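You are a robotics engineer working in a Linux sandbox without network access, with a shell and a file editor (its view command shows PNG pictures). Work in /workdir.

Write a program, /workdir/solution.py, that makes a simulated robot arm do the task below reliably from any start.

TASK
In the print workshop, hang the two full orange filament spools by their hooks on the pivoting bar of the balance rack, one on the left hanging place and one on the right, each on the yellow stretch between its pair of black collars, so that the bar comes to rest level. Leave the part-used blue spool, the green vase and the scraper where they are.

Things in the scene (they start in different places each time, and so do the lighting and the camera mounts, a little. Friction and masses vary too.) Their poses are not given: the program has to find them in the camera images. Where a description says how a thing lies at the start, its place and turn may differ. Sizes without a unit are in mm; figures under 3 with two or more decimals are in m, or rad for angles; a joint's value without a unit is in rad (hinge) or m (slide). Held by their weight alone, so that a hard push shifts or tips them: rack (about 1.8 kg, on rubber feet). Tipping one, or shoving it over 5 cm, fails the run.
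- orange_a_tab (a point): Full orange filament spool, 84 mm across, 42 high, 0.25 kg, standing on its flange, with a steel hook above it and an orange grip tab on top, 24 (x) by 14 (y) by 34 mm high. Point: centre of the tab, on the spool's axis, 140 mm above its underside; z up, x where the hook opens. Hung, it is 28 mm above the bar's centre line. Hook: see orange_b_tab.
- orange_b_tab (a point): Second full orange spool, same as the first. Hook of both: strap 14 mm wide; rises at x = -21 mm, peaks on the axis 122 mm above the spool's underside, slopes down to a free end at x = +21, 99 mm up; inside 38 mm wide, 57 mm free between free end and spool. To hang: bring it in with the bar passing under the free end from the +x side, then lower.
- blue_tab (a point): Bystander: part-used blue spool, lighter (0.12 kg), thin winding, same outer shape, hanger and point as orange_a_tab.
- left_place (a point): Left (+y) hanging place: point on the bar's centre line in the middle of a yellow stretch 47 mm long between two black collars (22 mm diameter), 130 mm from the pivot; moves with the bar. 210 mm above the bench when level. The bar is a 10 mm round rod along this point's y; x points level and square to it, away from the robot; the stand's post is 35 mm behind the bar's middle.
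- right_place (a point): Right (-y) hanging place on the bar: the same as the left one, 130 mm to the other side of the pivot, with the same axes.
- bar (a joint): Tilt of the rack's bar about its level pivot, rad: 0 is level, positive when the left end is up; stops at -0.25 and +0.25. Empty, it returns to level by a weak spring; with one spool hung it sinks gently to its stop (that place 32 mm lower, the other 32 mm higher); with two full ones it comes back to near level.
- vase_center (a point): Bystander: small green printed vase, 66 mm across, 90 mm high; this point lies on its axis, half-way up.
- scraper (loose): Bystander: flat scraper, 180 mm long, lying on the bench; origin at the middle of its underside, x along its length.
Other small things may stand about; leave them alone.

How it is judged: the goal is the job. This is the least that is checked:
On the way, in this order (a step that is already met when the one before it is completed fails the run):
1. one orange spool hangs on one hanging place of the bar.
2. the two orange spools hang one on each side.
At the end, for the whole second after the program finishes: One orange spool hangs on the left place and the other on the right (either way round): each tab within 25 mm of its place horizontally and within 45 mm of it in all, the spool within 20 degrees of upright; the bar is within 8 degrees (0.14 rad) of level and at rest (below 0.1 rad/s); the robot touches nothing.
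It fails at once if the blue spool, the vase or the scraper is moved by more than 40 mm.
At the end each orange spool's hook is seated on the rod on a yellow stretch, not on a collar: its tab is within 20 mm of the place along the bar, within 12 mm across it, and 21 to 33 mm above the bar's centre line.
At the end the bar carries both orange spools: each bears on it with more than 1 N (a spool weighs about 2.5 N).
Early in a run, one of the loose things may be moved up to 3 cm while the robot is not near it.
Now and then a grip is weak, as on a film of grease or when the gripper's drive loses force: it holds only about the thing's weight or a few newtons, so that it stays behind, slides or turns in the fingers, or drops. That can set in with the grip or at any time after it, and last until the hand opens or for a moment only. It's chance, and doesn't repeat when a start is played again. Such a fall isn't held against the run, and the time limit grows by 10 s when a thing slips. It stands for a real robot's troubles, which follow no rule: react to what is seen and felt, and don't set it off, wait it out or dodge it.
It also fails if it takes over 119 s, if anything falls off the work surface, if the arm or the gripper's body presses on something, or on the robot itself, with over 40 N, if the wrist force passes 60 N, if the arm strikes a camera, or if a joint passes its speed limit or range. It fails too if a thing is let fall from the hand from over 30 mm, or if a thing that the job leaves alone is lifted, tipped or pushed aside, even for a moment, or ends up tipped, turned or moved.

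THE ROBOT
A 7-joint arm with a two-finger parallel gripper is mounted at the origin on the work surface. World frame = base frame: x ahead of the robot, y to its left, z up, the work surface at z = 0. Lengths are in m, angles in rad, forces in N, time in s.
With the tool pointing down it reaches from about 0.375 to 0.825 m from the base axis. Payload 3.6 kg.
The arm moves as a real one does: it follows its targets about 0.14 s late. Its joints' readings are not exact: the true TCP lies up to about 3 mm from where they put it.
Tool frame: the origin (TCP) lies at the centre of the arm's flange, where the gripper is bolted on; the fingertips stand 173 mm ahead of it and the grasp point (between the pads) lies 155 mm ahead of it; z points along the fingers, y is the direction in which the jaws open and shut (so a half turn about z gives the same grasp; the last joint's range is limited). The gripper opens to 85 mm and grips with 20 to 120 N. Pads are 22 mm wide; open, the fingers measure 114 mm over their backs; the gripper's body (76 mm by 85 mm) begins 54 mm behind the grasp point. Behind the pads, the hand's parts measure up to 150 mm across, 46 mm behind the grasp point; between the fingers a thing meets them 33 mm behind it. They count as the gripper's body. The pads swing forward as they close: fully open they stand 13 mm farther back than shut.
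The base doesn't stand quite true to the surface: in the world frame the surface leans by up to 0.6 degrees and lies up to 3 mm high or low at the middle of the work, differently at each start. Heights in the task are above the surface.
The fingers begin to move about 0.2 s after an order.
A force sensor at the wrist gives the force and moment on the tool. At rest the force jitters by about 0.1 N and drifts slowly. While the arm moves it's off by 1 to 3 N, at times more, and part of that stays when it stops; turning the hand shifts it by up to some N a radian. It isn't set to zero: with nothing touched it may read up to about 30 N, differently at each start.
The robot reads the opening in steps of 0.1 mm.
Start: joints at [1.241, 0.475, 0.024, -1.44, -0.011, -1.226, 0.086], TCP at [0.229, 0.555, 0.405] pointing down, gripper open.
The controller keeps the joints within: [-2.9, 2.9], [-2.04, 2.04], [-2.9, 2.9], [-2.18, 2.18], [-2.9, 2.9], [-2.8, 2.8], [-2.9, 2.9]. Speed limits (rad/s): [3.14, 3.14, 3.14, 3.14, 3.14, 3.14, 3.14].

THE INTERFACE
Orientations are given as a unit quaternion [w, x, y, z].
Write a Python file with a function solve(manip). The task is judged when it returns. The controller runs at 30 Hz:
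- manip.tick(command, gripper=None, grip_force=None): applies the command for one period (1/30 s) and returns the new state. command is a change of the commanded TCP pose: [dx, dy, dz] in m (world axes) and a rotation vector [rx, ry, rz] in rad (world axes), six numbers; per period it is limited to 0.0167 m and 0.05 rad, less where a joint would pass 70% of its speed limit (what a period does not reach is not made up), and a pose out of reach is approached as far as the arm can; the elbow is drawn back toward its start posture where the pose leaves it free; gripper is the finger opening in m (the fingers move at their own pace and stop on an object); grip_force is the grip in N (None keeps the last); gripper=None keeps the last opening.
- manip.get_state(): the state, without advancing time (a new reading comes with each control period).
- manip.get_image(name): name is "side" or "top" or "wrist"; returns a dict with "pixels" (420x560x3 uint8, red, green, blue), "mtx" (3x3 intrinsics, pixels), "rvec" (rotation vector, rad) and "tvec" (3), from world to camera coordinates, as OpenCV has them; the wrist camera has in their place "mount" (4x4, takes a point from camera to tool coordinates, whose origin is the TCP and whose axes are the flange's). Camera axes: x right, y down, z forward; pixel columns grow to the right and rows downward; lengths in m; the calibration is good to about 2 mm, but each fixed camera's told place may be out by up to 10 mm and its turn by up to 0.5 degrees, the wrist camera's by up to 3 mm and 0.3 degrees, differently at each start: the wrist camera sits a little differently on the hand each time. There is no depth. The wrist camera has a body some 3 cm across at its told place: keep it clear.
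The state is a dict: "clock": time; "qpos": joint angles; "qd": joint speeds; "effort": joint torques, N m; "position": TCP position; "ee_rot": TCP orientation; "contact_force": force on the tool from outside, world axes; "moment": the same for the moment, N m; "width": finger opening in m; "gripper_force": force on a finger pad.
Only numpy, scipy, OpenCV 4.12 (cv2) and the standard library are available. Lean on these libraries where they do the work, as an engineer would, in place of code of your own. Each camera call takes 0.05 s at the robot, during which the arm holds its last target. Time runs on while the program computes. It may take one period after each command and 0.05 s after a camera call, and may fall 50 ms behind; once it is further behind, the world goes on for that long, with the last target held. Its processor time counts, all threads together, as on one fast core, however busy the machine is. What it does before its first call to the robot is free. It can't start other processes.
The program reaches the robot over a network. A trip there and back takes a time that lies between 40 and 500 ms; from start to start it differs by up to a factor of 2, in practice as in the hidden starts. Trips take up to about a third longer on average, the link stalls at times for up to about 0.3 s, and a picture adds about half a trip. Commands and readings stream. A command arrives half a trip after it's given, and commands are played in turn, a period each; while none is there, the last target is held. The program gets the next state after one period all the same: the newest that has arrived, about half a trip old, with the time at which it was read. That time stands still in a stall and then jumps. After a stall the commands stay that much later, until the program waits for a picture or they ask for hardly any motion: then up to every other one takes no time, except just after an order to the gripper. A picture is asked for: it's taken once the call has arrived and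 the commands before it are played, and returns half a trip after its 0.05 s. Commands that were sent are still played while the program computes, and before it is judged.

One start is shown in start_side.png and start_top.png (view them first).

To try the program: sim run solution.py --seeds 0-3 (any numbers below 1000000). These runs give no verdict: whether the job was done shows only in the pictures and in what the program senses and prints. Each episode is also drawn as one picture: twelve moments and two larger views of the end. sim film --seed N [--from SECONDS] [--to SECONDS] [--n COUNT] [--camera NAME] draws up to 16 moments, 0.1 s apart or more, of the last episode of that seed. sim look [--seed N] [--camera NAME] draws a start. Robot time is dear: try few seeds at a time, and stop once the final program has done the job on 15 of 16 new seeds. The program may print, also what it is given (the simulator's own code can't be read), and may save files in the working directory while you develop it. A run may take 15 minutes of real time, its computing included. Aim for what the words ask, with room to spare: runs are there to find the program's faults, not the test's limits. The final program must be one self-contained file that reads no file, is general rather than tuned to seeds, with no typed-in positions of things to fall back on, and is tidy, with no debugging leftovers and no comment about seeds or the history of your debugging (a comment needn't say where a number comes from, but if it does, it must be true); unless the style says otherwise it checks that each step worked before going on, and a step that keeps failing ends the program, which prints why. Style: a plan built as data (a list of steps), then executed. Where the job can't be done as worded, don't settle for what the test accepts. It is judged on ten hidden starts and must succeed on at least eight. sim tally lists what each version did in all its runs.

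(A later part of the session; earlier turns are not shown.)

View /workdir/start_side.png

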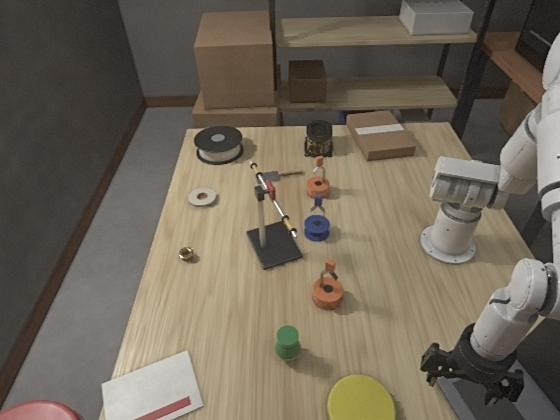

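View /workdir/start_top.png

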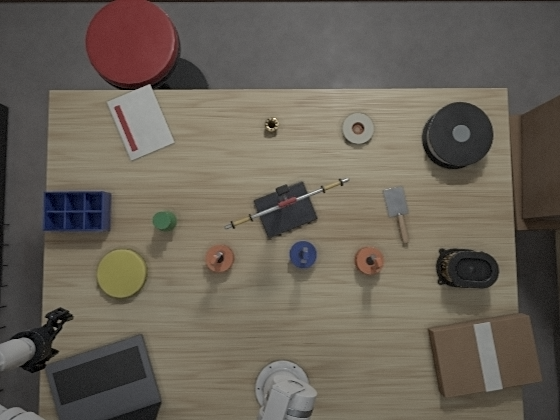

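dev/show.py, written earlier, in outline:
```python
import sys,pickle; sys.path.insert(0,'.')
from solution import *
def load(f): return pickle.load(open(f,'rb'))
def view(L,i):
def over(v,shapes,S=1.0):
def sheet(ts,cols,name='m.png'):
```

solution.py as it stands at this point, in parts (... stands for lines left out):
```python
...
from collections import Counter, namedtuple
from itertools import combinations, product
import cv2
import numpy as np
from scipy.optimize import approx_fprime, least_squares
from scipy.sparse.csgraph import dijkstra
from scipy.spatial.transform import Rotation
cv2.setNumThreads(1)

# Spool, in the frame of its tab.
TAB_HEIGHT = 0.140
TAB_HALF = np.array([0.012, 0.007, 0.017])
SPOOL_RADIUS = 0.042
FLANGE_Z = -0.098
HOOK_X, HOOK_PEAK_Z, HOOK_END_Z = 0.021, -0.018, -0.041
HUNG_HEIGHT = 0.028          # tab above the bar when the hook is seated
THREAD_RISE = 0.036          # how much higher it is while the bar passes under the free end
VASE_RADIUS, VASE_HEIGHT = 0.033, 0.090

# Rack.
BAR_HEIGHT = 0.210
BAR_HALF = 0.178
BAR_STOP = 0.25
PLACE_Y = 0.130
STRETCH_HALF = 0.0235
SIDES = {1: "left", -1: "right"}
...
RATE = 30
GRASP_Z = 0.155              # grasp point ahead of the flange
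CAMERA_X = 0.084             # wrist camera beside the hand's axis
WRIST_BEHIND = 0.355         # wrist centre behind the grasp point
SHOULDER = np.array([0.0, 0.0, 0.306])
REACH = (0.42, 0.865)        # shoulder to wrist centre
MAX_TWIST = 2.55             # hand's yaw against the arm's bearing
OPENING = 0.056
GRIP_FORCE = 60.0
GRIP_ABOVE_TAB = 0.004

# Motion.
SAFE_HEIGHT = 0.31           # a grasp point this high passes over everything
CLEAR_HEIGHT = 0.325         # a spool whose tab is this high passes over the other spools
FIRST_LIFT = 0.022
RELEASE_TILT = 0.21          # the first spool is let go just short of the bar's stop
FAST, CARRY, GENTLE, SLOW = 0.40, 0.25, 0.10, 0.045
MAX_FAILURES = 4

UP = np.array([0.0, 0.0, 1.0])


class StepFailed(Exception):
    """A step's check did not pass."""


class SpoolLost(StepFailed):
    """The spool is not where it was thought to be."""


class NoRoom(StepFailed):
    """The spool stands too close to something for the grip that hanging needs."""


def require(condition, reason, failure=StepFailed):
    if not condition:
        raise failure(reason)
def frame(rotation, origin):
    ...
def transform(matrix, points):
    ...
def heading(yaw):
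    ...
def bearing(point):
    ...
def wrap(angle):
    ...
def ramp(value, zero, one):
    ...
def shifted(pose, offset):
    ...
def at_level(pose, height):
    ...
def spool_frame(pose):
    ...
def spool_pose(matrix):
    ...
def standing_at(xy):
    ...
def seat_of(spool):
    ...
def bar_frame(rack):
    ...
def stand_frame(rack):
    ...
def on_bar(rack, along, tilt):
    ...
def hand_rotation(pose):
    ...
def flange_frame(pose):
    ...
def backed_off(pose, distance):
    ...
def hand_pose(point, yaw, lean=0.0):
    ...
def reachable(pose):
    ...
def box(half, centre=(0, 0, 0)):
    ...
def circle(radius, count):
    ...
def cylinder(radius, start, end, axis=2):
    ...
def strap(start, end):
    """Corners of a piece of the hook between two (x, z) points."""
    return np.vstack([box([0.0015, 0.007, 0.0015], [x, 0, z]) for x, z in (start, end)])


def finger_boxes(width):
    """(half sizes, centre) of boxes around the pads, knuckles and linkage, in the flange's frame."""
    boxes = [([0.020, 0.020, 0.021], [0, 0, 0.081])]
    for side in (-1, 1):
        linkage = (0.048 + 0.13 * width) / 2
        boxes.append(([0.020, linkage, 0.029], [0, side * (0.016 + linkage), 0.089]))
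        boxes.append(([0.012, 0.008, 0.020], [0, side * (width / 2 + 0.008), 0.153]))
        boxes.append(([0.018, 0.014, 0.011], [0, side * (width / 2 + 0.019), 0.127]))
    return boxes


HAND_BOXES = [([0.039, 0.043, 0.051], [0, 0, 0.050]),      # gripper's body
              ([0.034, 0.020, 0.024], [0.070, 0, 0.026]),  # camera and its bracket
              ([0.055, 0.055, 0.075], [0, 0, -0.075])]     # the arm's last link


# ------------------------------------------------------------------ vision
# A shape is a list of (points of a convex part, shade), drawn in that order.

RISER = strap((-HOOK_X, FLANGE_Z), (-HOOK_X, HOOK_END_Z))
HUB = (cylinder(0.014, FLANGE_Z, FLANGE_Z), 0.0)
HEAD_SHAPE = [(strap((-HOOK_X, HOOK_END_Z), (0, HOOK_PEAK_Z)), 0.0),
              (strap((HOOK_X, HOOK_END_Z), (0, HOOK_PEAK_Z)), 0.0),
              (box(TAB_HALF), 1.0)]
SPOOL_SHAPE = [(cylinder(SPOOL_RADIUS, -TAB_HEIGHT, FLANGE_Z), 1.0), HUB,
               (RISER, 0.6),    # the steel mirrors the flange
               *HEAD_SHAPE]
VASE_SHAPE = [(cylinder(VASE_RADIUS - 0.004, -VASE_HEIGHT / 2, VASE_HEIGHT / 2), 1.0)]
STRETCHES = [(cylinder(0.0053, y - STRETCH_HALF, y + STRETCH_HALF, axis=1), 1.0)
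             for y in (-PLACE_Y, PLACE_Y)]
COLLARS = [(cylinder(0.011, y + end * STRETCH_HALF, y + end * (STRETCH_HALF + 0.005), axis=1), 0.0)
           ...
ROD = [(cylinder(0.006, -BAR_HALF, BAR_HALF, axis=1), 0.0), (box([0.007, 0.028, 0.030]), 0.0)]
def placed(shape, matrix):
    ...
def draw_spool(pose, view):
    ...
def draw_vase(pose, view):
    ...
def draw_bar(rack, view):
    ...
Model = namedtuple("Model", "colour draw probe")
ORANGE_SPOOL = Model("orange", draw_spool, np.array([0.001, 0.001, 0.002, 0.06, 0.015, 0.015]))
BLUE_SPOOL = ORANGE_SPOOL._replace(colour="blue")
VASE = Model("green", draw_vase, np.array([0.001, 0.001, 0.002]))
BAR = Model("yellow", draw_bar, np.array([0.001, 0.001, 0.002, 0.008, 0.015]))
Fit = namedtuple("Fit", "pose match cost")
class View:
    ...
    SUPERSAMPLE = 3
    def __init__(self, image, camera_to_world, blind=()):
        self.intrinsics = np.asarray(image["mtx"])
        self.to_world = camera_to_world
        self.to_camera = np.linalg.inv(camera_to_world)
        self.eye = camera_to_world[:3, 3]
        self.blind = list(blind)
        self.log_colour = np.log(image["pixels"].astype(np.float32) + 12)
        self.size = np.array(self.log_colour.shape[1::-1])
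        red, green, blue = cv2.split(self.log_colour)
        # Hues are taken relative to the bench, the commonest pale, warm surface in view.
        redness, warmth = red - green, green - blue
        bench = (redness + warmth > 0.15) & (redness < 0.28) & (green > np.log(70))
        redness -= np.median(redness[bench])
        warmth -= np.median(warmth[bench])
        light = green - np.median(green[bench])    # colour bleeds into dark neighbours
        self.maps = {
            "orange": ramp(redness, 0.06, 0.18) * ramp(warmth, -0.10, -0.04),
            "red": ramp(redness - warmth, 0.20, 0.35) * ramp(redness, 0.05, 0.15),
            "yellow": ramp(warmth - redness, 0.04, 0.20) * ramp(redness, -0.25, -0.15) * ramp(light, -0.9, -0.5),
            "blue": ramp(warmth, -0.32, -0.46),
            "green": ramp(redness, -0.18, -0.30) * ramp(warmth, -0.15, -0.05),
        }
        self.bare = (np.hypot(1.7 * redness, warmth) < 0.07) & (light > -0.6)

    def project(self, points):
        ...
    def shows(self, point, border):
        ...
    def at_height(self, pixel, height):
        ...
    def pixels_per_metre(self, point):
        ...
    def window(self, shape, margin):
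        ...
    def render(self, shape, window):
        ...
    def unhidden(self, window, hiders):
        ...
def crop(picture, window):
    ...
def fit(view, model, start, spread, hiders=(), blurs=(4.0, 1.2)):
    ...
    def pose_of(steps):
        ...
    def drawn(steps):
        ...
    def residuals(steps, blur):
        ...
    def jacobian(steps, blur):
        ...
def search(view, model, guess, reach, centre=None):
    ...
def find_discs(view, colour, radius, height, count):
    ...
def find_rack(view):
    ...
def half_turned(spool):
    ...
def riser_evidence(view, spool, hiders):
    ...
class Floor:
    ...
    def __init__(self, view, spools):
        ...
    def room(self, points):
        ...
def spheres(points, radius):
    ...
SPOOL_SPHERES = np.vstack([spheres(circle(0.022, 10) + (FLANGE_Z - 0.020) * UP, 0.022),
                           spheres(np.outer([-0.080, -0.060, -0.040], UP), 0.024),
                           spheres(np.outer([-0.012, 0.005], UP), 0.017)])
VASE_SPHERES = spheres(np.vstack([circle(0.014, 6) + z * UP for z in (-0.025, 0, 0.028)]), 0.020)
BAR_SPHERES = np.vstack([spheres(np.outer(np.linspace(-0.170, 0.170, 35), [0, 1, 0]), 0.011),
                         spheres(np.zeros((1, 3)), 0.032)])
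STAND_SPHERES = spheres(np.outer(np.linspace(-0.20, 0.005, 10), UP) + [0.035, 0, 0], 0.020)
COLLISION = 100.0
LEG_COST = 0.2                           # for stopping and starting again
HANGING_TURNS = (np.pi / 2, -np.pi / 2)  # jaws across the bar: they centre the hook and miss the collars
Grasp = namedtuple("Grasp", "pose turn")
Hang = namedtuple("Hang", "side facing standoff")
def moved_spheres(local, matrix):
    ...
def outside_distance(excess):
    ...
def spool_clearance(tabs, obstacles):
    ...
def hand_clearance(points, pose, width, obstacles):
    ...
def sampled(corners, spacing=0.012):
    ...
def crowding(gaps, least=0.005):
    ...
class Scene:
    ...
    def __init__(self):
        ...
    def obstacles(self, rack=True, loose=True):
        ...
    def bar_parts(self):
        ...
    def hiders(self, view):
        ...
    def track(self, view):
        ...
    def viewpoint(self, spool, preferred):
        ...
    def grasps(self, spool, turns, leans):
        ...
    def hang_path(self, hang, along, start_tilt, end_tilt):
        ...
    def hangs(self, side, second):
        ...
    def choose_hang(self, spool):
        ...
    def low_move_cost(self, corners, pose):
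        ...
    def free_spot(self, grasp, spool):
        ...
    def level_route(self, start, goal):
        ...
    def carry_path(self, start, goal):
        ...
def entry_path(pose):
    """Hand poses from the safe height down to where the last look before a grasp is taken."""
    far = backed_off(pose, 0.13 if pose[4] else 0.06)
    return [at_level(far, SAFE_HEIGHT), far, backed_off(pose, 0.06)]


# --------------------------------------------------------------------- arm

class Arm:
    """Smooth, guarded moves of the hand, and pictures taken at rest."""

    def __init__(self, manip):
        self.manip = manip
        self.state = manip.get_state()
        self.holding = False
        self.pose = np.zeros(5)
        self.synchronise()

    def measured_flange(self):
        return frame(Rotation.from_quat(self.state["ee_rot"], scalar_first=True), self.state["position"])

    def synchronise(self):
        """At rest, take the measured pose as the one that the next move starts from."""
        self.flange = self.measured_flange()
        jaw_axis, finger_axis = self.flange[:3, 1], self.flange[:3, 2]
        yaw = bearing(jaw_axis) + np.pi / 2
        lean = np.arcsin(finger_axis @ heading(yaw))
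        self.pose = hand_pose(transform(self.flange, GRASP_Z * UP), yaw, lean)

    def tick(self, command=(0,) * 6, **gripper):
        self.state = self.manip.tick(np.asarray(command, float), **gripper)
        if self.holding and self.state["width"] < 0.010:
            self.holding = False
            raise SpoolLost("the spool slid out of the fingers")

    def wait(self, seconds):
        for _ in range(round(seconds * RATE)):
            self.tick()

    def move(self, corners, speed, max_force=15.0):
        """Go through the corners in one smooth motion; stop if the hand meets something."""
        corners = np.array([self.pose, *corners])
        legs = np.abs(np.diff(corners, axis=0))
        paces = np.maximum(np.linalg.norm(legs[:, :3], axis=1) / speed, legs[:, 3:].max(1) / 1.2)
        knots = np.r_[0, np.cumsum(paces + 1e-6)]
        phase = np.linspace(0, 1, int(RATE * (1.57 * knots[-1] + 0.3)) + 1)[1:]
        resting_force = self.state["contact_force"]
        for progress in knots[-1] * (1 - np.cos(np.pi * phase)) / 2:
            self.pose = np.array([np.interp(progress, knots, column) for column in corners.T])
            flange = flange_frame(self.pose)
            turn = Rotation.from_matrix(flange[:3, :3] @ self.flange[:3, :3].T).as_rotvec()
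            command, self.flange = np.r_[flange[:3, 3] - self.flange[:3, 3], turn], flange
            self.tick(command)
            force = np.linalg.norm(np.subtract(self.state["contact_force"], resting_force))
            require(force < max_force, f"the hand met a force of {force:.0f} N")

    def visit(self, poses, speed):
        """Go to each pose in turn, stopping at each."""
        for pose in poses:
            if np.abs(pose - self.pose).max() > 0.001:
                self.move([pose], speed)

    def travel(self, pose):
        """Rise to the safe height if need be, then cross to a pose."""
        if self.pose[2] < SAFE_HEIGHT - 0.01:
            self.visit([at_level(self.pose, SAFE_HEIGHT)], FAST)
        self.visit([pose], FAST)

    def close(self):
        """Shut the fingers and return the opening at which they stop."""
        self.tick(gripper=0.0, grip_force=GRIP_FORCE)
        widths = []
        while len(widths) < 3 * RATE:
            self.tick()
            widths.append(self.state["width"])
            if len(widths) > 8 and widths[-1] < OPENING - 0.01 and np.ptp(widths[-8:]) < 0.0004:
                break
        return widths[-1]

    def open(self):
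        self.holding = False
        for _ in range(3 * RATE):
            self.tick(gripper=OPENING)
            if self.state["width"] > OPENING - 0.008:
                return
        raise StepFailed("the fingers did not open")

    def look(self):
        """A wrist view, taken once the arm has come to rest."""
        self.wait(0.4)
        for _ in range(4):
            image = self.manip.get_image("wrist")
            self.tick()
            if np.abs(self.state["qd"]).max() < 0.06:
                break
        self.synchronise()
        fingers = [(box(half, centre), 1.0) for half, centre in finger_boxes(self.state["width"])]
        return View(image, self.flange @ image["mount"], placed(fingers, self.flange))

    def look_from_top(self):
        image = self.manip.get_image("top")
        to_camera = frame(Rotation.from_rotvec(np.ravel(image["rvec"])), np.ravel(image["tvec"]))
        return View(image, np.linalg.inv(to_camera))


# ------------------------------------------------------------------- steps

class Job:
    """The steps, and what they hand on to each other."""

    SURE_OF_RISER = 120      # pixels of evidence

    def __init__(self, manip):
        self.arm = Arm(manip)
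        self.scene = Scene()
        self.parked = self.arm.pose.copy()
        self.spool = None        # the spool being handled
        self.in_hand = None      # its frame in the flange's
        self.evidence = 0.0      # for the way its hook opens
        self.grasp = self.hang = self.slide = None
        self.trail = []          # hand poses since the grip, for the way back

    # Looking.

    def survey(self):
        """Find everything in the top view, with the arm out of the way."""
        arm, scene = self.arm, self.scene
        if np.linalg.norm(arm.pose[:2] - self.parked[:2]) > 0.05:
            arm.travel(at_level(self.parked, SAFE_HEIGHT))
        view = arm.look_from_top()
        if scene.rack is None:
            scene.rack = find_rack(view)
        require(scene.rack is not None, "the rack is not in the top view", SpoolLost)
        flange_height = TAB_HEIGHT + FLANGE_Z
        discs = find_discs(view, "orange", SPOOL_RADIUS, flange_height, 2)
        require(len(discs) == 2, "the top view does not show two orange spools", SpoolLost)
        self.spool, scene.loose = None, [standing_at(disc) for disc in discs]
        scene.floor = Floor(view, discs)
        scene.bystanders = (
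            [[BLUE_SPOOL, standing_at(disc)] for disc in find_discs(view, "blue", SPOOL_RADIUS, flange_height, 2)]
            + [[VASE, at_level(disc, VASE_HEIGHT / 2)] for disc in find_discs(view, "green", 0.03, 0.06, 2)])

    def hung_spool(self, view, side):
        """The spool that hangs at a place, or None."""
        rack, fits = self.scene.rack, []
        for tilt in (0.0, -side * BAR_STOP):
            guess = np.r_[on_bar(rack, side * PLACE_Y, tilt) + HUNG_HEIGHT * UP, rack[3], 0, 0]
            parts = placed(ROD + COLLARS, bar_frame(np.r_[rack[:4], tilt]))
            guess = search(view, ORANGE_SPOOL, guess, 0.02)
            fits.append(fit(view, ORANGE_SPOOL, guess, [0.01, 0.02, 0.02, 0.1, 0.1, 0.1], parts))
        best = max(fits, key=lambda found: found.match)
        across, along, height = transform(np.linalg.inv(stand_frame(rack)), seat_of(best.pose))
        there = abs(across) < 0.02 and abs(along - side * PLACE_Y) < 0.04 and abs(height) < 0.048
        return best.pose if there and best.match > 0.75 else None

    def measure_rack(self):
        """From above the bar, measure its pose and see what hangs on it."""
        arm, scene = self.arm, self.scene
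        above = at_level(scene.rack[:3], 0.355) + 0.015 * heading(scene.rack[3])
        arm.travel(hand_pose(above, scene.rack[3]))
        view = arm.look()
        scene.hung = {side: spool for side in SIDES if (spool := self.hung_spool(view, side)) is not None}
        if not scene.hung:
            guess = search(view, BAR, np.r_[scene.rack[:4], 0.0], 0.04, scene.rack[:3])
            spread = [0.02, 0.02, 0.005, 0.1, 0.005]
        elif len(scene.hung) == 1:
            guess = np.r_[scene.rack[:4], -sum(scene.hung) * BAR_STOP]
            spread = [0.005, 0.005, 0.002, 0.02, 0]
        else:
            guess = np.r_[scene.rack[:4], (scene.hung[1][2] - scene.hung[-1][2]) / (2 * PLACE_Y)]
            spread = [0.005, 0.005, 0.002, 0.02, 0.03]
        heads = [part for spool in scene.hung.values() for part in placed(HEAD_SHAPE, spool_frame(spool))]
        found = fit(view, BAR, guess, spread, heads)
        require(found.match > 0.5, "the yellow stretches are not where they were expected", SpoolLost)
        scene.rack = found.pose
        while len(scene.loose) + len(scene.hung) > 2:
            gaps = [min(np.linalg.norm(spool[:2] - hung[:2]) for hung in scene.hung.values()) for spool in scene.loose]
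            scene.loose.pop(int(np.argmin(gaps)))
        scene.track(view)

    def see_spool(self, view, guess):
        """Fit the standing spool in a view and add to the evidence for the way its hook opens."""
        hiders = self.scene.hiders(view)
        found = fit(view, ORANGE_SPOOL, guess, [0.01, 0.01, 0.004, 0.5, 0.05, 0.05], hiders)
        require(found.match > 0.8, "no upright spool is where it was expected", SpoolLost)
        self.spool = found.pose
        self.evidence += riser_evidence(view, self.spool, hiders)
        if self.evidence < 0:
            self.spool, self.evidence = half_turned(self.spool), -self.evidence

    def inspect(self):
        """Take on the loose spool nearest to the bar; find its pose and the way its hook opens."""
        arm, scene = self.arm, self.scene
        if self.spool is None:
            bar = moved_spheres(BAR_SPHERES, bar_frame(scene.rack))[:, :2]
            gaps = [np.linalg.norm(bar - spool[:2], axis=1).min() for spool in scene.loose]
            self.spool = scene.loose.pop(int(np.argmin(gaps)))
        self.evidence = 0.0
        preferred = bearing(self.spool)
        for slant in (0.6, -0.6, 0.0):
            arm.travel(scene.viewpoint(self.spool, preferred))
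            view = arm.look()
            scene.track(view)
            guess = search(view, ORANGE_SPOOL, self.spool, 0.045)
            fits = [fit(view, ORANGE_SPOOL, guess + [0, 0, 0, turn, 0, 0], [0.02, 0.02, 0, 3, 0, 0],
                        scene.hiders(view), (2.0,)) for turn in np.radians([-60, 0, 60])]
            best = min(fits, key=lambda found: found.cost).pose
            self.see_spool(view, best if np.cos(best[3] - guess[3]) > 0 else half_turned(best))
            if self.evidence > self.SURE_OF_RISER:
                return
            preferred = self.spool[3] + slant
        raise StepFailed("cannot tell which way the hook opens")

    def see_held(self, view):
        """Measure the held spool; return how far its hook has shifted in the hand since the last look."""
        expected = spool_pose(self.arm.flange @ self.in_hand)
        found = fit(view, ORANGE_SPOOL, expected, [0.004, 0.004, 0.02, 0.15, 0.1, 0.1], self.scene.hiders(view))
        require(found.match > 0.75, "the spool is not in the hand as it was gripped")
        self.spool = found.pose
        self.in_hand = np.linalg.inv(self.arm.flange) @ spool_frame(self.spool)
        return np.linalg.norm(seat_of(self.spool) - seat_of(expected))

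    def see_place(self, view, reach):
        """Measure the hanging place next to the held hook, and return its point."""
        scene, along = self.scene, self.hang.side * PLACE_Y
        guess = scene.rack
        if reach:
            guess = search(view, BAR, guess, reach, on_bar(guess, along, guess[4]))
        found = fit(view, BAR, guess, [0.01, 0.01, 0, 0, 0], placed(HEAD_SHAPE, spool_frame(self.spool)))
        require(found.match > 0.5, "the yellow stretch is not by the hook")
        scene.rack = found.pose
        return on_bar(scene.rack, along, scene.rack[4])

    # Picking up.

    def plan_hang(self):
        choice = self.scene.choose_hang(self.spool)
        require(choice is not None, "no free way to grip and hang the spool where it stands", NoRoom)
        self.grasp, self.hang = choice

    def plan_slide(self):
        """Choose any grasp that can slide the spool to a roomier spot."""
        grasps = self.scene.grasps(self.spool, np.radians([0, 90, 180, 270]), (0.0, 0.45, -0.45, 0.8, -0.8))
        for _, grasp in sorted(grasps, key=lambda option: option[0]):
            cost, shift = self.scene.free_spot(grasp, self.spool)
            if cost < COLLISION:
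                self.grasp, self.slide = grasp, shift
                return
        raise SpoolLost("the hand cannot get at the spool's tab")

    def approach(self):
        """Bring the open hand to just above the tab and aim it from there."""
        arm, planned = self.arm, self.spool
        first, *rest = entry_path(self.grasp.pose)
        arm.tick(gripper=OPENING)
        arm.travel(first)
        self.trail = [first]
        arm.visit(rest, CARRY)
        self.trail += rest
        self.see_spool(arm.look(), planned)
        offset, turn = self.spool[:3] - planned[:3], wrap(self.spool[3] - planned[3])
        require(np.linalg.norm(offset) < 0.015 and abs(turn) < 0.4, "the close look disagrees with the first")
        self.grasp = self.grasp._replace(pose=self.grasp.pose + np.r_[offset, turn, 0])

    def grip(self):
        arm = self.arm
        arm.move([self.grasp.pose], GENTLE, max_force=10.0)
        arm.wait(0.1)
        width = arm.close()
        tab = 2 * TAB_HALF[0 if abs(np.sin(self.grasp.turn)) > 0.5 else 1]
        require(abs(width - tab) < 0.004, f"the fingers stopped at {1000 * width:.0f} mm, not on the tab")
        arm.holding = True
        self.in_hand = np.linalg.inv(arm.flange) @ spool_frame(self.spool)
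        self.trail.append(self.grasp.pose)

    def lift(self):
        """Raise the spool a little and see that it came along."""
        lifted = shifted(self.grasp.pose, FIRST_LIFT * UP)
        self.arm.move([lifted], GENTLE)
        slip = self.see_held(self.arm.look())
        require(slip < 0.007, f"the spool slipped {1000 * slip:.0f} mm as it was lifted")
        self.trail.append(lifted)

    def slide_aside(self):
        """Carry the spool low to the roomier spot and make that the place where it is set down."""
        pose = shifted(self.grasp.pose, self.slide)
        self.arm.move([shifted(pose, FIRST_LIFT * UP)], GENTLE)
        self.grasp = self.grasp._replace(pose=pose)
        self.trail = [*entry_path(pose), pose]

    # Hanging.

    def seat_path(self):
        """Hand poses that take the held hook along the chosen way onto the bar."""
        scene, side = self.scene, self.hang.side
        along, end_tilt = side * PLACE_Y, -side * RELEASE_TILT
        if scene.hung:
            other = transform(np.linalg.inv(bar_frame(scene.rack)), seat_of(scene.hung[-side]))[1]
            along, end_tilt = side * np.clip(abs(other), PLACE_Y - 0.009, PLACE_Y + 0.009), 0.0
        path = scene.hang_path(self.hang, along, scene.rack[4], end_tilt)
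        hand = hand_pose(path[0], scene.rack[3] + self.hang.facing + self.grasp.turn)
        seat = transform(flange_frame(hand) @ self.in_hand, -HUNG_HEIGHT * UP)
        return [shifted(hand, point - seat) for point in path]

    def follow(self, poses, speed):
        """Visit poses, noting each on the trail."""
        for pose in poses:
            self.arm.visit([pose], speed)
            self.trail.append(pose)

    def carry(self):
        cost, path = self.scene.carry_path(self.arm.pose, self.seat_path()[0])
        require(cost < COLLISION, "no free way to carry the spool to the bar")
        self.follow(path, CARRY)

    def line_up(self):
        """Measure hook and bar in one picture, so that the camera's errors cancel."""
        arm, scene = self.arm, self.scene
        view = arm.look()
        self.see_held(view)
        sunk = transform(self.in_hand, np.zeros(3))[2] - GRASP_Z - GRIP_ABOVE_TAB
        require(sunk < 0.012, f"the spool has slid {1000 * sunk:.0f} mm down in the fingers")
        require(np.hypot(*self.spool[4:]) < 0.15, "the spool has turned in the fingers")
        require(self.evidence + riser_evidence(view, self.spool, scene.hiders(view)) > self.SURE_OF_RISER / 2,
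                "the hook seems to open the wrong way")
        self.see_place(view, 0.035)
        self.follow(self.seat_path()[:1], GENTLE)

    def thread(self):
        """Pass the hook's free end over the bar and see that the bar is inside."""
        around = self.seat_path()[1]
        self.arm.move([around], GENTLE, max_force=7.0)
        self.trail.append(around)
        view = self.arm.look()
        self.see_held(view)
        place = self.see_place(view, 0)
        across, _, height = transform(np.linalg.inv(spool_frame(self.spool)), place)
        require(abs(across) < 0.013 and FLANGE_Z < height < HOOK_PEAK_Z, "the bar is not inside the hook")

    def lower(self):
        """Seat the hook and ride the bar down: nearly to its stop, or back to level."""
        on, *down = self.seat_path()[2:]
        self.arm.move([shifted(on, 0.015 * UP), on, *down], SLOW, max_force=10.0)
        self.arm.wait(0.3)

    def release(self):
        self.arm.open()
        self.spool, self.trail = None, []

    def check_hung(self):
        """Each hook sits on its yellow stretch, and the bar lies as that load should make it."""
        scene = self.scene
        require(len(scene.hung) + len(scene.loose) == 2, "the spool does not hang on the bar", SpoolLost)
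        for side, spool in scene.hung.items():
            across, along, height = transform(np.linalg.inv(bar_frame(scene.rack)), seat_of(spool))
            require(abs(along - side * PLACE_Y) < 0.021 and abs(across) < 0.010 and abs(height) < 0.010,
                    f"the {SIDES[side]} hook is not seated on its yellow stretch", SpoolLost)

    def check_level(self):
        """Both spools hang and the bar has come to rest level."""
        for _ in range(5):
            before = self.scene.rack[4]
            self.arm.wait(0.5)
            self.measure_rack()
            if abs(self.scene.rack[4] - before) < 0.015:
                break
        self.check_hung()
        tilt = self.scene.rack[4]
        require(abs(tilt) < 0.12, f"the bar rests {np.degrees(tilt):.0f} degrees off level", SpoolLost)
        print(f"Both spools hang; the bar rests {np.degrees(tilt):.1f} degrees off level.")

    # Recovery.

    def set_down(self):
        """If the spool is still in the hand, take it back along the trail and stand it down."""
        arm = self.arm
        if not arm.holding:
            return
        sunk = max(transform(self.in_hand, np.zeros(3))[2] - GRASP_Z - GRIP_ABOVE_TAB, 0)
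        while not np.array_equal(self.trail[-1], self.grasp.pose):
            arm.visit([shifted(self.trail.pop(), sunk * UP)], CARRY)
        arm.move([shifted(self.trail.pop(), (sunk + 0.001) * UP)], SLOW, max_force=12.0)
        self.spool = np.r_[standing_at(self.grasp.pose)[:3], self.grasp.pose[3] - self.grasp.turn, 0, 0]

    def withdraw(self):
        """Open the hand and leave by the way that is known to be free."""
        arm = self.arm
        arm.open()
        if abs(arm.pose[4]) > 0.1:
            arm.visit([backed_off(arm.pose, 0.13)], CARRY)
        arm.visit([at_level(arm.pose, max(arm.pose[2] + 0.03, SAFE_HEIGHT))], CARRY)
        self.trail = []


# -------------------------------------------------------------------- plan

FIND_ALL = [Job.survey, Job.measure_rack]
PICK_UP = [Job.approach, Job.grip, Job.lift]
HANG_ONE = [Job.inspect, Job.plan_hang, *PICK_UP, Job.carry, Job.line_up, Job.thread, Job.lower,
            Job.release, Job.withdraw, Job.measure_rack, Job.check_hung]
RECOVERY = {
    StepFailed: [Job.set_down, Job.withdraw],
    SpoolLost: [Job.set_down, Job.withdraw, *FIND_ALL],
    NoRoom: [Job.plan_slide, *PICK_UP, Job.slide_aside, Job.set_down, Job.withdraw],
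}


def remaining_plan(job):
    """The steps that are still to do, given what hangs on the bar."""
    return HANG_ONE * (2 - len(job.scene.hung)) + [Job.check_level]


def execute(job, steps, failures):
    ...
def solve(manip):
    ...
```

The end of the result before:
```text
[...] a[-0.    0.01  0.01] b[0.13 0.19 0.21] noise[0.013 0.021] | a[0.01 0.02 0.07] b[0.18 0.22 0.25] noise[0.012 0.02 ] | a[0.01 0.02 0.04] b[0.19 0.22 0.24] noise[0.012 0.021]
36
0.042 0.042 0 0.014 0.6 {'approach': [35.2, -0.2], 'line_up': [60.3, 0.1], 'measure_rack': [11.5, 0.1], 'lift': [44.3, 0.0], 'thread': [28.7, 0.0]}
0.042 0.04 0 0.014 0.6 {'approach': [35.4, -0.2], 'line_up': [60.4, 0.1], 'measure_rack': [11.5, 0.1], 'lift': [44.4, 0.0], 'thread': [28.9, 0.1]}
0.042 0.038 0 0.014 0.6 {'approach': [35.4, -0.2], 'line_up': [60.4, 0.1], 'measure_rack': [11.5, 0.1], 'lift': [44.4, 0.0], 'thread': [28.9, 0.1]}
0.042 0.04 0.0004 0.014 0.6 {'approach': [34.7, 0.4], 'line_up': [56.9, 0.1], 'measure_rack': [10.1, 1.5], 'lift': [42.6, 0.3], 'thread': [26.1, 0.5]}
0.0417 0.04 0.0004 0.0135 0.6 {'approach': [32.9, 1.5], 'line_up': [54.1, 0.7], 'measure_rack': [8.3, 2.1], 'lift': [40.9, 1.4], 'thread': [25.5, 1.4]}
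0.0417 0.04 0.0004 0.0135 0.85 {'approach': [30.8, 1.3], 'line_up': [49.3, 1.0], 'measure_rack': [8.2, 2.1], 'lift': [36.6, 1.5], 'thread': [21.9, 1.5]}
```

```bash
cd /workdir; cat > dev/cal2.py <<'E'
import sys,glob; sys.path.insert(0,'dev')
from show import *
import solution as S
from scipy.optimize import minimize
Ls=[load(f) for f in sorted(glob.glob('dev/d/r2*.pkl'))]
cases=[]
for L in Ls:
    for f in L['fits']:
        n=L['views'][f[0]][0]
        if f[1]=='orange' and f[8][-1]<1.5 and f[4]>.95 and n in('approach','lift','line_up','inspect','measure_rack'): cases.append((n,view(L,f[0]),f))
cases=cases[::4]; print(len(cases)); 
def setm(rf=.0417,ts=.0004,hub=.0135,rs=.85,th=.0008,w=.0065,hx=.021):
    st=lambda a,b:np.vstack([box([th,w,th],[x,0,z]) for x,z in (a,b)])
    S.SPOOL_SHAPE[:]=[(cylinder(rf,-.14,-.098),1.),(cylinder(hub,-.098,-.098),0.),(st((-hx,-.098),(-hx,-.041)),rs),(st((-hx,-.041),(0,-.018)),0),(st((hx,-.041),(0,-.018)),0),(box(TAB_HALF-ts),1.)]
for kw in [dict(th=.0015,w=.007),dict(th=.001,w=.007),dict(th=.001),dict(th=.0005),dict(th=.0005,hx=.022),dict(th=.001,hx=.022),dict(th=.0005,hx=.022,rf=.0414),dict(th=.0005,hx=.022,hub=.013)]:
    setm(**kw); res={}; ts=[]
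    for n,v,f in cases:
        g=fit(v,ORANGE_SPOOL,f[3],[.01,.01,.02,.2,.1,.1],f[7],(1.2,)); res.setdefault(n,[]).append((g.cost,1000*(g.pose[2]-f[3][2])))
        c=v.project(transform(spool_frame(g.pose),[0,0,-.07])).astype(int); lo=np.clip(c-90,0,v.size-180); w=(lo,lo+180)
        d=(v.render(draw_spool(g.pose,v),w)-crop(v.maps['orange'],w))*v.unhidden(w,f[7])
        ts.append(cv2.resize((128+127*d).astype(np.uint8),None,fx=1.55,fy=1.55))
    print(kw,{k:np.mean(x,0).round(1).tolist() for k,x in res.items()})
sheet(ts,6)
E
python3 dev/cal2.py
```

View /workdir/m.png

```text
21
{'th': 0.0015, 'w': 0.007} {'inspect': [7.9, 2.8], 'measure_rack': [8.5, 1.7], 'lift': [28.8, 1.2], 'line_up': [37.2, 1.0], 'approach': [31.6, 1.8]}
{'th': 0.001, 'w': 0.007} {'inspect': [8.0, 2.4], 'measure_rack': [7.5, 1.7], 'lift': [23.0, 1.2], 'line_up': [30.0, 1.3], 'approach': [27.7, 1.9]}
{'th': 0.001} {'inspect': [8.2, 2.9], 'measure_rack': [7.3, 1.4], 'lift': [18.0, 0.8], 'line_up': [23.1, 1.5], 'approach': [23.0, 2.0]}
{'th': 0.0005} {'inspect': [8.4, 2.6], 'measure_rack': [7.5, 1.6], 'lift': [15.3, 0.7], 'line_up': [18.7, 1.3], 'approach': [21.5, 2.0]}
{'th': 0.0005, 'hx': 0.022} {'inspect': [8.5, 2.6], 'measure_rack': [7.7, 1.7], 'lift': [10.5, 0.9], 'line_up': [14.4, 1.5], 'approach': [18.3, 1.8]}
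{'th': 0.001, 'hx': 0.022} {'inspect': [8.2, 2.3], 'measure_rack': [8.0, 1.5], 'lift': [13.5, 0.9], 'line_up': [19.3, 1.6], 'approach': [21.6, 1.5]}
{'th': 0.0005, 'hx': 0.022, 'rf': 0.0414} {'inspect': [9.0, 4.3], 'measure_rack': [7.8, 2.1], 'lift': [10.8, 1.8], 'line_up': [16.5, 2.3], 'approach': [20.2, 2.7]}
{'th': 0.0005, 'hx': 0.022, 'hub': 0.013} {'inspect': [7.2, 3.0], 'measure_rack': [6.2, 1.6], 'lift': [9.7, 0.5], 'line_up': [13.0, 1.8], 'approach': [16.2, 2.1]}
```

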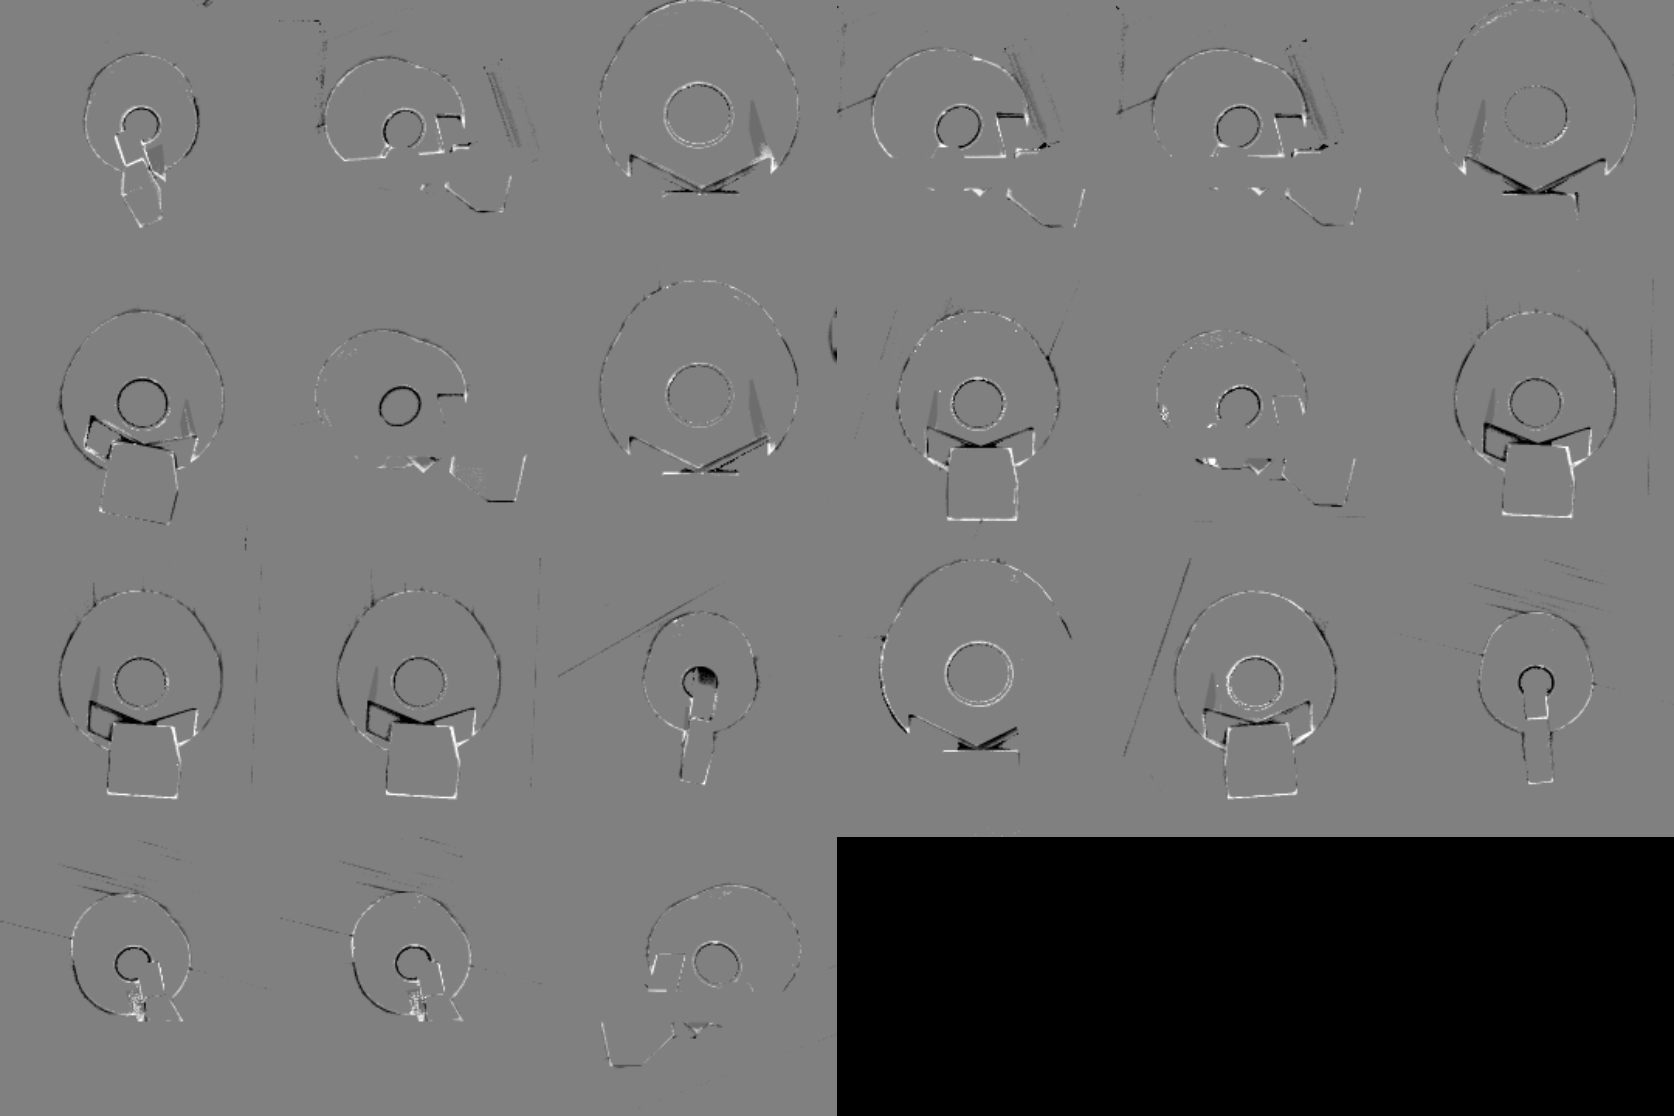

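```bash
cd /workdir; cat > dev/ed.py <<'E'
s=open('solution.py').read()
def rep(a,b):
    global s
    assert s.count(a)==1,(s.count(a),a); s=s.replace(a,b)
def between(a,b,new):
    global s
    i=s.index(a); j=s.index(b,i); s=s[:i]+new+s[j:]
def save(): open('solution.py','w').write(s)
E
python3 - <<'E'
exec(open('dev/ed.py').read())
rep("HOOK_X, HOOK_PEAK_Z, HOOK_END_Z = 0.021,","HOOK_X, HOOK_PEAK_Z, HOOK_END_Z = 0.0215,")
rep("box([0.0015, 0.007, 0.0015], [x, 0, z])","box([0.001, 0.0065, 0.0005], [x, 0, z])")
rep("# A shape is a list of (points of a convex part, shade), drawn in that order.\n","# A shape is a list of (points of a convex part, shade), drawn in that order.\n# Parts are drawn a little undersize, as their blurred edges look in the maps.\n")
rep("HUB = (cylinder(0.014,","HUB = (cylinder(0.013,")
rep("(box(TAB_HALF), 1.0)]","(box(TAB_HALF - 0.0004), 1.0)]")
rep("[(cylinder(SPOOL_RADIUS, -TAB_HEIGHT","[(cylinder(SPOOL_RADIUS - 0.0003, -TAB_HEIGHT")
rep("(RISER, 0.6),  ","(RISER, 0.85),  ")
rep("ramp(warmth - redness, 0.04, 0.20)","ramp(warmth - redness, 0.035, 0.14)")
rep("FAST, CARRY, GENTLE, SLOW = 0.40, 0.25, 0.10, 0.045\n","FAST, CARRY, GENTLE, SLOW = 0.45, 0.28, 0.12, 0.05\nTURN_SPEED = 1.35\n")
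rep("legs[:, 3:].max(1) / 1.2)","legs[:, 3:].max(1) / TURN_SPEED)")
rep("GRIP_FORCE = 60.0","GRIP_FORCE = 50.0")
rep("RELEASE_TILT = 0.21          # the first spool is let go just short of the bar's stop\n",
"""RELEASE_TILT = 0.22          # the first spool is let go just short of the bar's stop,
SLIDE_ALLOWANCE = 0.007      # a little uphill, as it tends to slide down the tilted rod,
HANGING_LEAN = 0.28          # and leaning by this share of the tilt, as it will hang
""")
rep("""            require(force < max_force, f"the""","""            drift = 6.0 * abs(self.pose[3] - corners[0, 3])    # turning the hand shifts the reading
            require(force < max_force + drift, f"the""")
rep('''class NoRoom(''','''class BadGrip(StepFailed):
    """The spool is not held firmly, or not as it was gripped."""


class NoRoom(''')
rep('''    def open(self):''','''    def feel_grip(self):
        force = self.state["gripper_force"]
        require(force > GRIP_FORCE / 2, f"the grip is weak ({force:.0f} N)", BadGrip)

    def open(self):''')
rep("""        self.trail.append(self.grasp.pose)

""","""        self.trail.append(self.grasp.pose)
        arm.feel_grip()

""")
rep("""        self.arm.move([lifted], GENTLE)
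        slip = self.see_held(self.arm.look())
        require(slip < 0.007, f"the spool slipped {1000 * slip:.0f} mm as it was lifted")
        self.trail.append(lifted)
""","""        self.arm.move([lifted], GENTLE, max_force=30.0)    # the closing pads press it onto the bench
        slip = self.see_held(self.arm.look(), 0.004)
        require(slip < 0.007, f"the spool slipped {1000 * slip:.0f} mm as it was lifted", BadGrip)
        self.arm.feel_grip()
        self.trail.append(lifted)
""")
rep("def see_held(self, view):","def see_held(self, view, play=0.001):")
rep("""        found = fit(view, ORANGE_SPOOL, expected, [0.004, 0.004, 0.02, 0.15, 0.1, 0.1], self.scene.hiders(view))
        require(found.match > 0.75, "the spool is not in the hand as it was gripped")
""","""        found = fit(view, ORANGE_SPOOL, expected, [play, play, 0.02, 0.1, 0.1, 0.1], self.scene.bar_parts())
        require(found.match > 0.75, "the spool is not in the hand as it was gripped", BadGrip)
""")
rep('''mm down in the fingers")''','''mm down in the fingers", BadGrip)''')
rep('''"the spool has turned in the fingers")''','''"the spool has turned in the fingers", BadGrip)''')
rep("riser_evidence(view, self.spool, scene.hiders(view)) >","riser_evidence(view, self.spool, scene.bar_parts()) >")
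rep('''require(found.match > 0.5, "the yellow stretch is not by''','''require(found.match > 0.4, "the yellow stretch is not by''')
rep('''require(found.match > 0.5, "the yellow stretches''','''require(found.match > 0.4, "the yellow stretches''')
between("    def seat_path(self):","    def follow(",'''    def seat_path(self):
        """Hand poses that take the held hook along the chosen way onto the bar."""
        scene, side = self.scene, self.hang.side
        along, end_tilt = side * (PLACE_Y - SLIDE_ALLOWANCE), -side * RELEASE_TILT
        if scene.hung:    # mirror the first spool, for balance
            other = transform(np.linalg.inv(bar_frame(scene.rack)), seat_of(scene.hung[-side]))[1]
            along, end_tilt = side * np.clip(abs(other), PLACE_Y - 0.009, PLACE_Y + 0.009), 0.0
        path = scene.hang_path(self.hang, along, scene.rack[4], end_tilt)
        twist = self.hang.facing + self.grasp.turn
        leans = np.r_[0, 0, np.linspace(0, HANGING_LEAN * end_tilt * np.sin(twist), len(path) - 2)]
        hands = [hand_pose(path[0], scene.rack[3] + twist, lean) for lean in leans]
        return [shifted(hand, point - transform(flange_frame(hand) @ self.in_hand, -HUNG_HEIGHT * UP))
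                for hand, point in zip(hands, path)]

''')
rep("""        scene.rack = found.pose
        while len""","""        scene.rack = found.pose
        for side, spool in scene.hung.items():    # one view tells a spool's height less well than the bar does
            seat = seat_of(spool)
            on_rod = view.at_height(view.project(seat), on_bar(scene.rack, side * PLACE_Y, scene.rack[4])[2])
            scene.hung[side] = shifted(spool, on_rod - seat)
        while len""")
rep("and abs(height) < 0.048","and abs(height) < 0.05")
rep("""            across, along, height = transform(np.linalg.inv(bar_frame(scene.rack)), seat_of(spool))
            require(abs(along - side * PLACE_Y) < 0.021 and abs(across) < 0.010 and abs(height) < 0.010,
""","""            across, along, _ = transform(np.linalg.inv(bar_frame(scene.rack)), seat_of(spool))
            require(abs(along - side * PLACE_Y) < 0.020 and abs(across) < 0.010,
""")
rep('''"""Each hook sits on its yellow stretch, and the bar lies as that load should make it."""''','''"""No spool is missing, and each hook on the bar sits on its yellow stretch."""''')
rep("""        self.trail = []


# ----""","""        self.trail = []

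    def doubt_spool(self):
        self.evidence = 0.0


# ----""")
rep("""        self.spool, scene.loose = None, [standing_at""","""        self.spool, self.evidence = None, 0.0
        scene.loose = [standing_at""")
rep("        self.spool, self.trail = None, []\n","        self.spool, self.evidence = None, 0.0\n")
rep("""    StepFailed: [Job.set_down, Job.withdraw],
""","""    BadGrip: [Job.set_down, Job.withdraw],
    StepFailed: [Job.set_down, Job.withdraw, Job.doubt_spool],
""")
rep("""    return HANG_ONE * (2 - len(job.scene.hung)) + [Job.check_level]
""","""    steps = HANG_ONE * (2 - len(job.scene.hung)) + [Job.check_level]
    inspected = job.evidence > job.SURE_OF_RISER
    return steps[1:] if inspected else steps
""")
rep("""        self.evidence = 0.0
        preferred""","""        preferred""")
save()
E
cat > dev/drop.py <<'E'

_t2=Arm.tick; D={'n':0,'done':0}
def _t3(self,*a,**k):
    if CUR[0]=='carry' and self.holding and D['done']<2:
        if self.pose[2]>0.27: D['n']+=1
        if D['n']==(30 if D['done']==0 else 45):
            k['gripper']=0.035; D['n']=0; D['done']+=1; D['c']=8; print('forced drop',self.state['clock'],self.pose)
    if D.get('c'):
        D['c']-=1
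        if D['c']==0: k['gripper']=0.0
    _t2(self,*a,**k)
Arm.tick=_t3
E
python3 dev/mk.py; sim run dev/run.py --seeds 12,16,27 2>&1 | cut -c1-190; python3 dev/mk.py dev/drop.py; sim run dev/run.py --seeds 5-6 | cut -c1-190
```

```text
seed 12: ran (61.54 s, 2.04 s of it while the program computed)
  peaks (forces smoothed over 0.04 s; joint_speed as a share of its limit): {'wrist_N': 6.4, 'joint_speed': 0.43}
  printed:
      0.0 measure_rack rack [ 0.6297  0.0201  0.2135 -0.423   0.0001] 
      4.4 inspect [ 0.4826 -0.165   0.1437 -2.0056  0.0039  0.002 ] ev 468
      8.6 plan_hang Hang(side=-1, facing=0.0, standoff=0.1) turn 1.57
      8.6 approach [ 0.4835 -0.1643  0.143  -2.0381  0.0072  0.0002] ev 651
     11.6 grip w 0.0231 f 51.6
     13.8 lift inhand [  0.6  -0.8 159.1] ypr [-2.056  0.008 -0.013]
     18.5 line_up inhand [  0.4  -0.6 159. ] ypr [-0.443  0.004 -0.012] rack [0.6266 0.0229]
     19.9 thread inhand [  0.2  -0.4 159.2] ypr [-0.426  0.01  -0.012]
     26.6 measure_rack rack [ 0.6319  0.0229  0.2133 -0.4257  0.25  ] -1:[   0.  -127.7   -0.6] rp[ 0.07 -0.  ]
     29.7 inspect [ 0.3498  0.253   0.1436 -2.7111  0.0043 -0.0042] ev 376
     34.1 plan_hang Hang(side=1, facing=0.0, standoff=0.1) turn 1.57
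     34.1 approach [ 0.3482  0.2519  0.1428 -2.7815  0.0023  0.0037] ev 554
     38.4 grip w 0.0231 f 50.5
     40.6 lift inhand [ -0.1  -1.2 160.4] ypr [-2.795 -0.001 -0.005]
     46.4 line_up inhand [ -0.2  -0.7 160.4] ypr [-0.425 -0.008 -0.001] rack [0.6305 0.0274]
     47.8 thread inhand [  1.   -0.7 152.8] ypr [-0.422 -0.002  0.   ]
     54.8 measure_rack rack [ 0.6297  0.0197  0.2131 -0.4224 -0.0025] 1:[  0.6 132.5   0. ] rp[-0. -0.] -1:[   0.3 -127.     0. ] rp[ 0.   -0.01]
    Both spools hang; the bar rests 0.1 degrees off level.
    log dev/d/r215053749_51505.pkl
seed 16: ran (58.3 s, 2.81 s of it while the program computed)
  peaks (forces smoothed over 0.04 s; joint_speed as a share of its limit): {'wrist_N': 16.46, 'joint_speed': 0.41}
  printed:
      0.0 measure_rack rack [ 0.5617  0.1051  0.2123  0.4507 -0.0002] 
      3.9 inspect [0.5366 0.3345 0.1446 0.9055 0.006  0.0237] ev 190
      6.3 plan_hang Hang(side=1, facing=3.141592653589793, standoff=0.1) turn -1.57
      6.3 approach [0.5345 0.3361 0.1436 0.9936 0.0055 0.0075] ev 407
     11.1 grip w 0.0231 f 51.2
     13.2 lift inhand [  0.4  -1.5 161.6] ypr [0.997 0.011 0.008]
     18.9 line_up inhand [  1.2  -1.2 161. ] ypr [-2.664  0.022  0.001] rack [0.5631 0.1041]
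     20.0 thread inhand [  0.9  -0.8 161.3] ypr [-2.659  0.019  0.   ]
     26.5 measure_rack rack [ 0.5619  0.1008  0.2134  0.4569 -0.25  ] 1:[  1.  127.   -0.8] rp[-0.07  0.02]
     29.5 inspect [ 0.5087 -0.1793  0.145   2.3667  0.0041 -0.001 ] ev 144
     33.2 plan_hang Hang(side=-1, facing=0.0, standoff=0.1) turn -1.57
     33.2 approach [ 0.5095 -0.1774  0.1456  2.3093  0.0083 -0.0005] ev 203
     36.6 grip w 0.0231 f 51.3
     38.8 lift inhand [  0.6  -0.5 159.1] ypr [ 2.308  0.014 -0.001]
     44.0 line_up inhand [ -0.1  -0.9 160. ] ypr [0.458 0.012 0.003] rack [0.5626 0.1008]
     45.1 thread inhand [ -0.3  -1.3 153.7] ypr [ 0.463 -0.005  0.008]
     51.9 measure_rack rack [0.5618 0.1038 0.2141 0.4465 0.0057] 1:[  1.4 126.8   0. ] rp[-0.    0.02] -1:[   0.2 -129.7   -0. ] rp[-0. -0.]
    Both spools hang; the bar rests 0.2 degrees off level.
    log dev/d/r215052926_52873.pkl
seed 27: ran (25.62 s, 1.07 s of it while the program computed)
  peaks (forces smoothed over 0.04 s; joint_speed as a share of its limit): {'wrist_N': 4.33, 'joint_speed': 0.22}
  printed:
      0.0 measure_rack rack [ 0.5574 -0.0148  0.2106  0.3629  0.0001] 
    9.3 s, inspect: cannot tell which way the hook opens
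    14.2 s, inspect: cannot tell which way the hook opens
    19.2 s, inspect: cannot tell which way the hook opens
    24.1 s, inspect: cannot tell which way the hook opens
    Giving up: step 'inspect' keeps failing: cannot tell which way the hook opens
    log dev/d/r215005556_49800.pkl
seed 12 drawn, picture: /workdir/pics/film_9_12.png
seed 16 drawn, picture: /workdir/pics/film_9_16.png
seed 27 drawn, picture: /workdir/pics/film_9_27.png
3 run
seed 5: ran (63.93 s, 2.33 s of it while the program computed)
  peaks (forces smoothed over 0.04 s; joint_speed as a share of its limit): {'wrist_N': 11.5, 'joint_speed': 0.35}
  printed:
      0.0 measure_rack rack [0.6377 0.0938 0.2068 0.0679 0.001 ] 
      4.0 inspect [ 0.4247  0.1098  0.1413 -1.7903 -0.0114  0.0052] ev 256
      5.8 plan_hang Hang(side=1, facing=0.0, standoff=0.1) turn 1.57
      5.8 approach [ 0.4237  0.1085  0.1411 -1.867  -0.0106  0.0051] ev 497
      8.4 grip w 0.0232 f 50.7
     10.5 lift inhand [  0.6   0.3 159.3] ypr [-1.866 -0.017  0.003]
    forced drop 13.6917 [ 0.4513  0.1351  0.2752  0.2108 -0.0001]
    14.5 s, carry: the spool slid out of the fingers
     17.7 measure_rack rack [0.6379 0.0932 0.2067 0.0676 0.0004] 
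     21.3 inspect [ 0.4491  0.1251  0.1414 -1.9251 -0.0085  0.0081] ev 284
     23.1 plan_hang Hang(side=1, facing=0.0, standoff=0.1) turn 1.57
     23.1 approach [ 0.4483  0.1229  0.1418 -1.953  -0.0096  0.0054] ev 523
     25.9 grip w 0.0232 f 50.1
     28.0 lift inhand [  0.4  -0.2 159.8] ypr [-1.962 -0.017 -0.002]
    forced drop 30.8833 [ 0.4574  0.1321  0.2755 -0.1593  0.0005]
    31.7 s, carry: the spool slid out of the fingers
     34.9 measure_rack rack [0.6379 0.0932 0.2066 0.0672 0.0003] 
    43.4 s, inspect: cannot tell which way the hook opens
    46.9 s, inspect: no upright spool is where it was expected
     48.7 measure_rack rack [0.638  0.0932 0.2066 0.0677 0.0005] 
    54.2 s, inspect: no upright spool is where it was expected
     56.7 measure_rack rack [0.6379 0.0933 0.2064 0.0673 0.0007] 
    62.4 s, inspect: no upright spool is where it was expected
    Giving up: step 'inspect' keeps failing: no upright spool is where it was expected
    log dev/d/r215137379_39957.pkl
seed 6: ran (51.98 s, 1.68 s of it while the program computed)
  peaks (forces smoothed over 0.04 s; joint_speed as a share of its limit): {'wrist_N': 8.16, 'joint_speed': 0.37}
  printed:
      0.0 measure_rack rack [ 0.5927  0.0757  0.2129  0.0209 -0.0002] 
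      4.1 inspect [ 0.43   -0.0319  0.1441  2.904  -0.0045 -0.0138] ev 152
      5.9 plan_hang Hang(side=-1, facing=0.0, standoff=0.1) turn -1.57
      5.9 approach [ 0.4301 -0.0302  0.1465  2.8416  0.007  -0.0105] ev 380
      9.7 grip w 0.0231 f 51.4
     11.8 lift inhand [  0.8   0.7 159. ] ypr [ 2.847  0.016 -0.01 ]
    forced drop 14.9583 [ 0.438  -0.0324  0.2809  0.9343  0.0001]
    15.8 s, carry: the spool slid out of the fingers
     19.6 measure_rack rack [ 0.5933  0.0753  0.2128  0.0196 -0.0001] 
    25.2 s, inspect: no upright spool is where it was expected
     28.1 measure_rack rack [0.5933 0.0753 0.2128 0.0192 0.0002] 
    33.6 s, inspect: no upright spool is where it was expected
     36.4 measure_rack rack [0.5933 0.0753 0.2128 0.0192 0.    ] 
    42.0 s, inspect: no upright spool is where it was expected
     44.8 measure_rack rack [0.5933 0.0753 0.2128 0.0193 0.    ] 
    50.4 s, inspect: no upright spool is where it was expected
    Giving up: step 'inspect' keeps failing: no upright spool is where it was expected
    log dev/d/r215123027_45705.pkl
seed 5 drawn, picture: /workdir/pics/film_11_5.png
seed 6 drawn, picture: /workdir/pics/film_11_6.png
2 run
```

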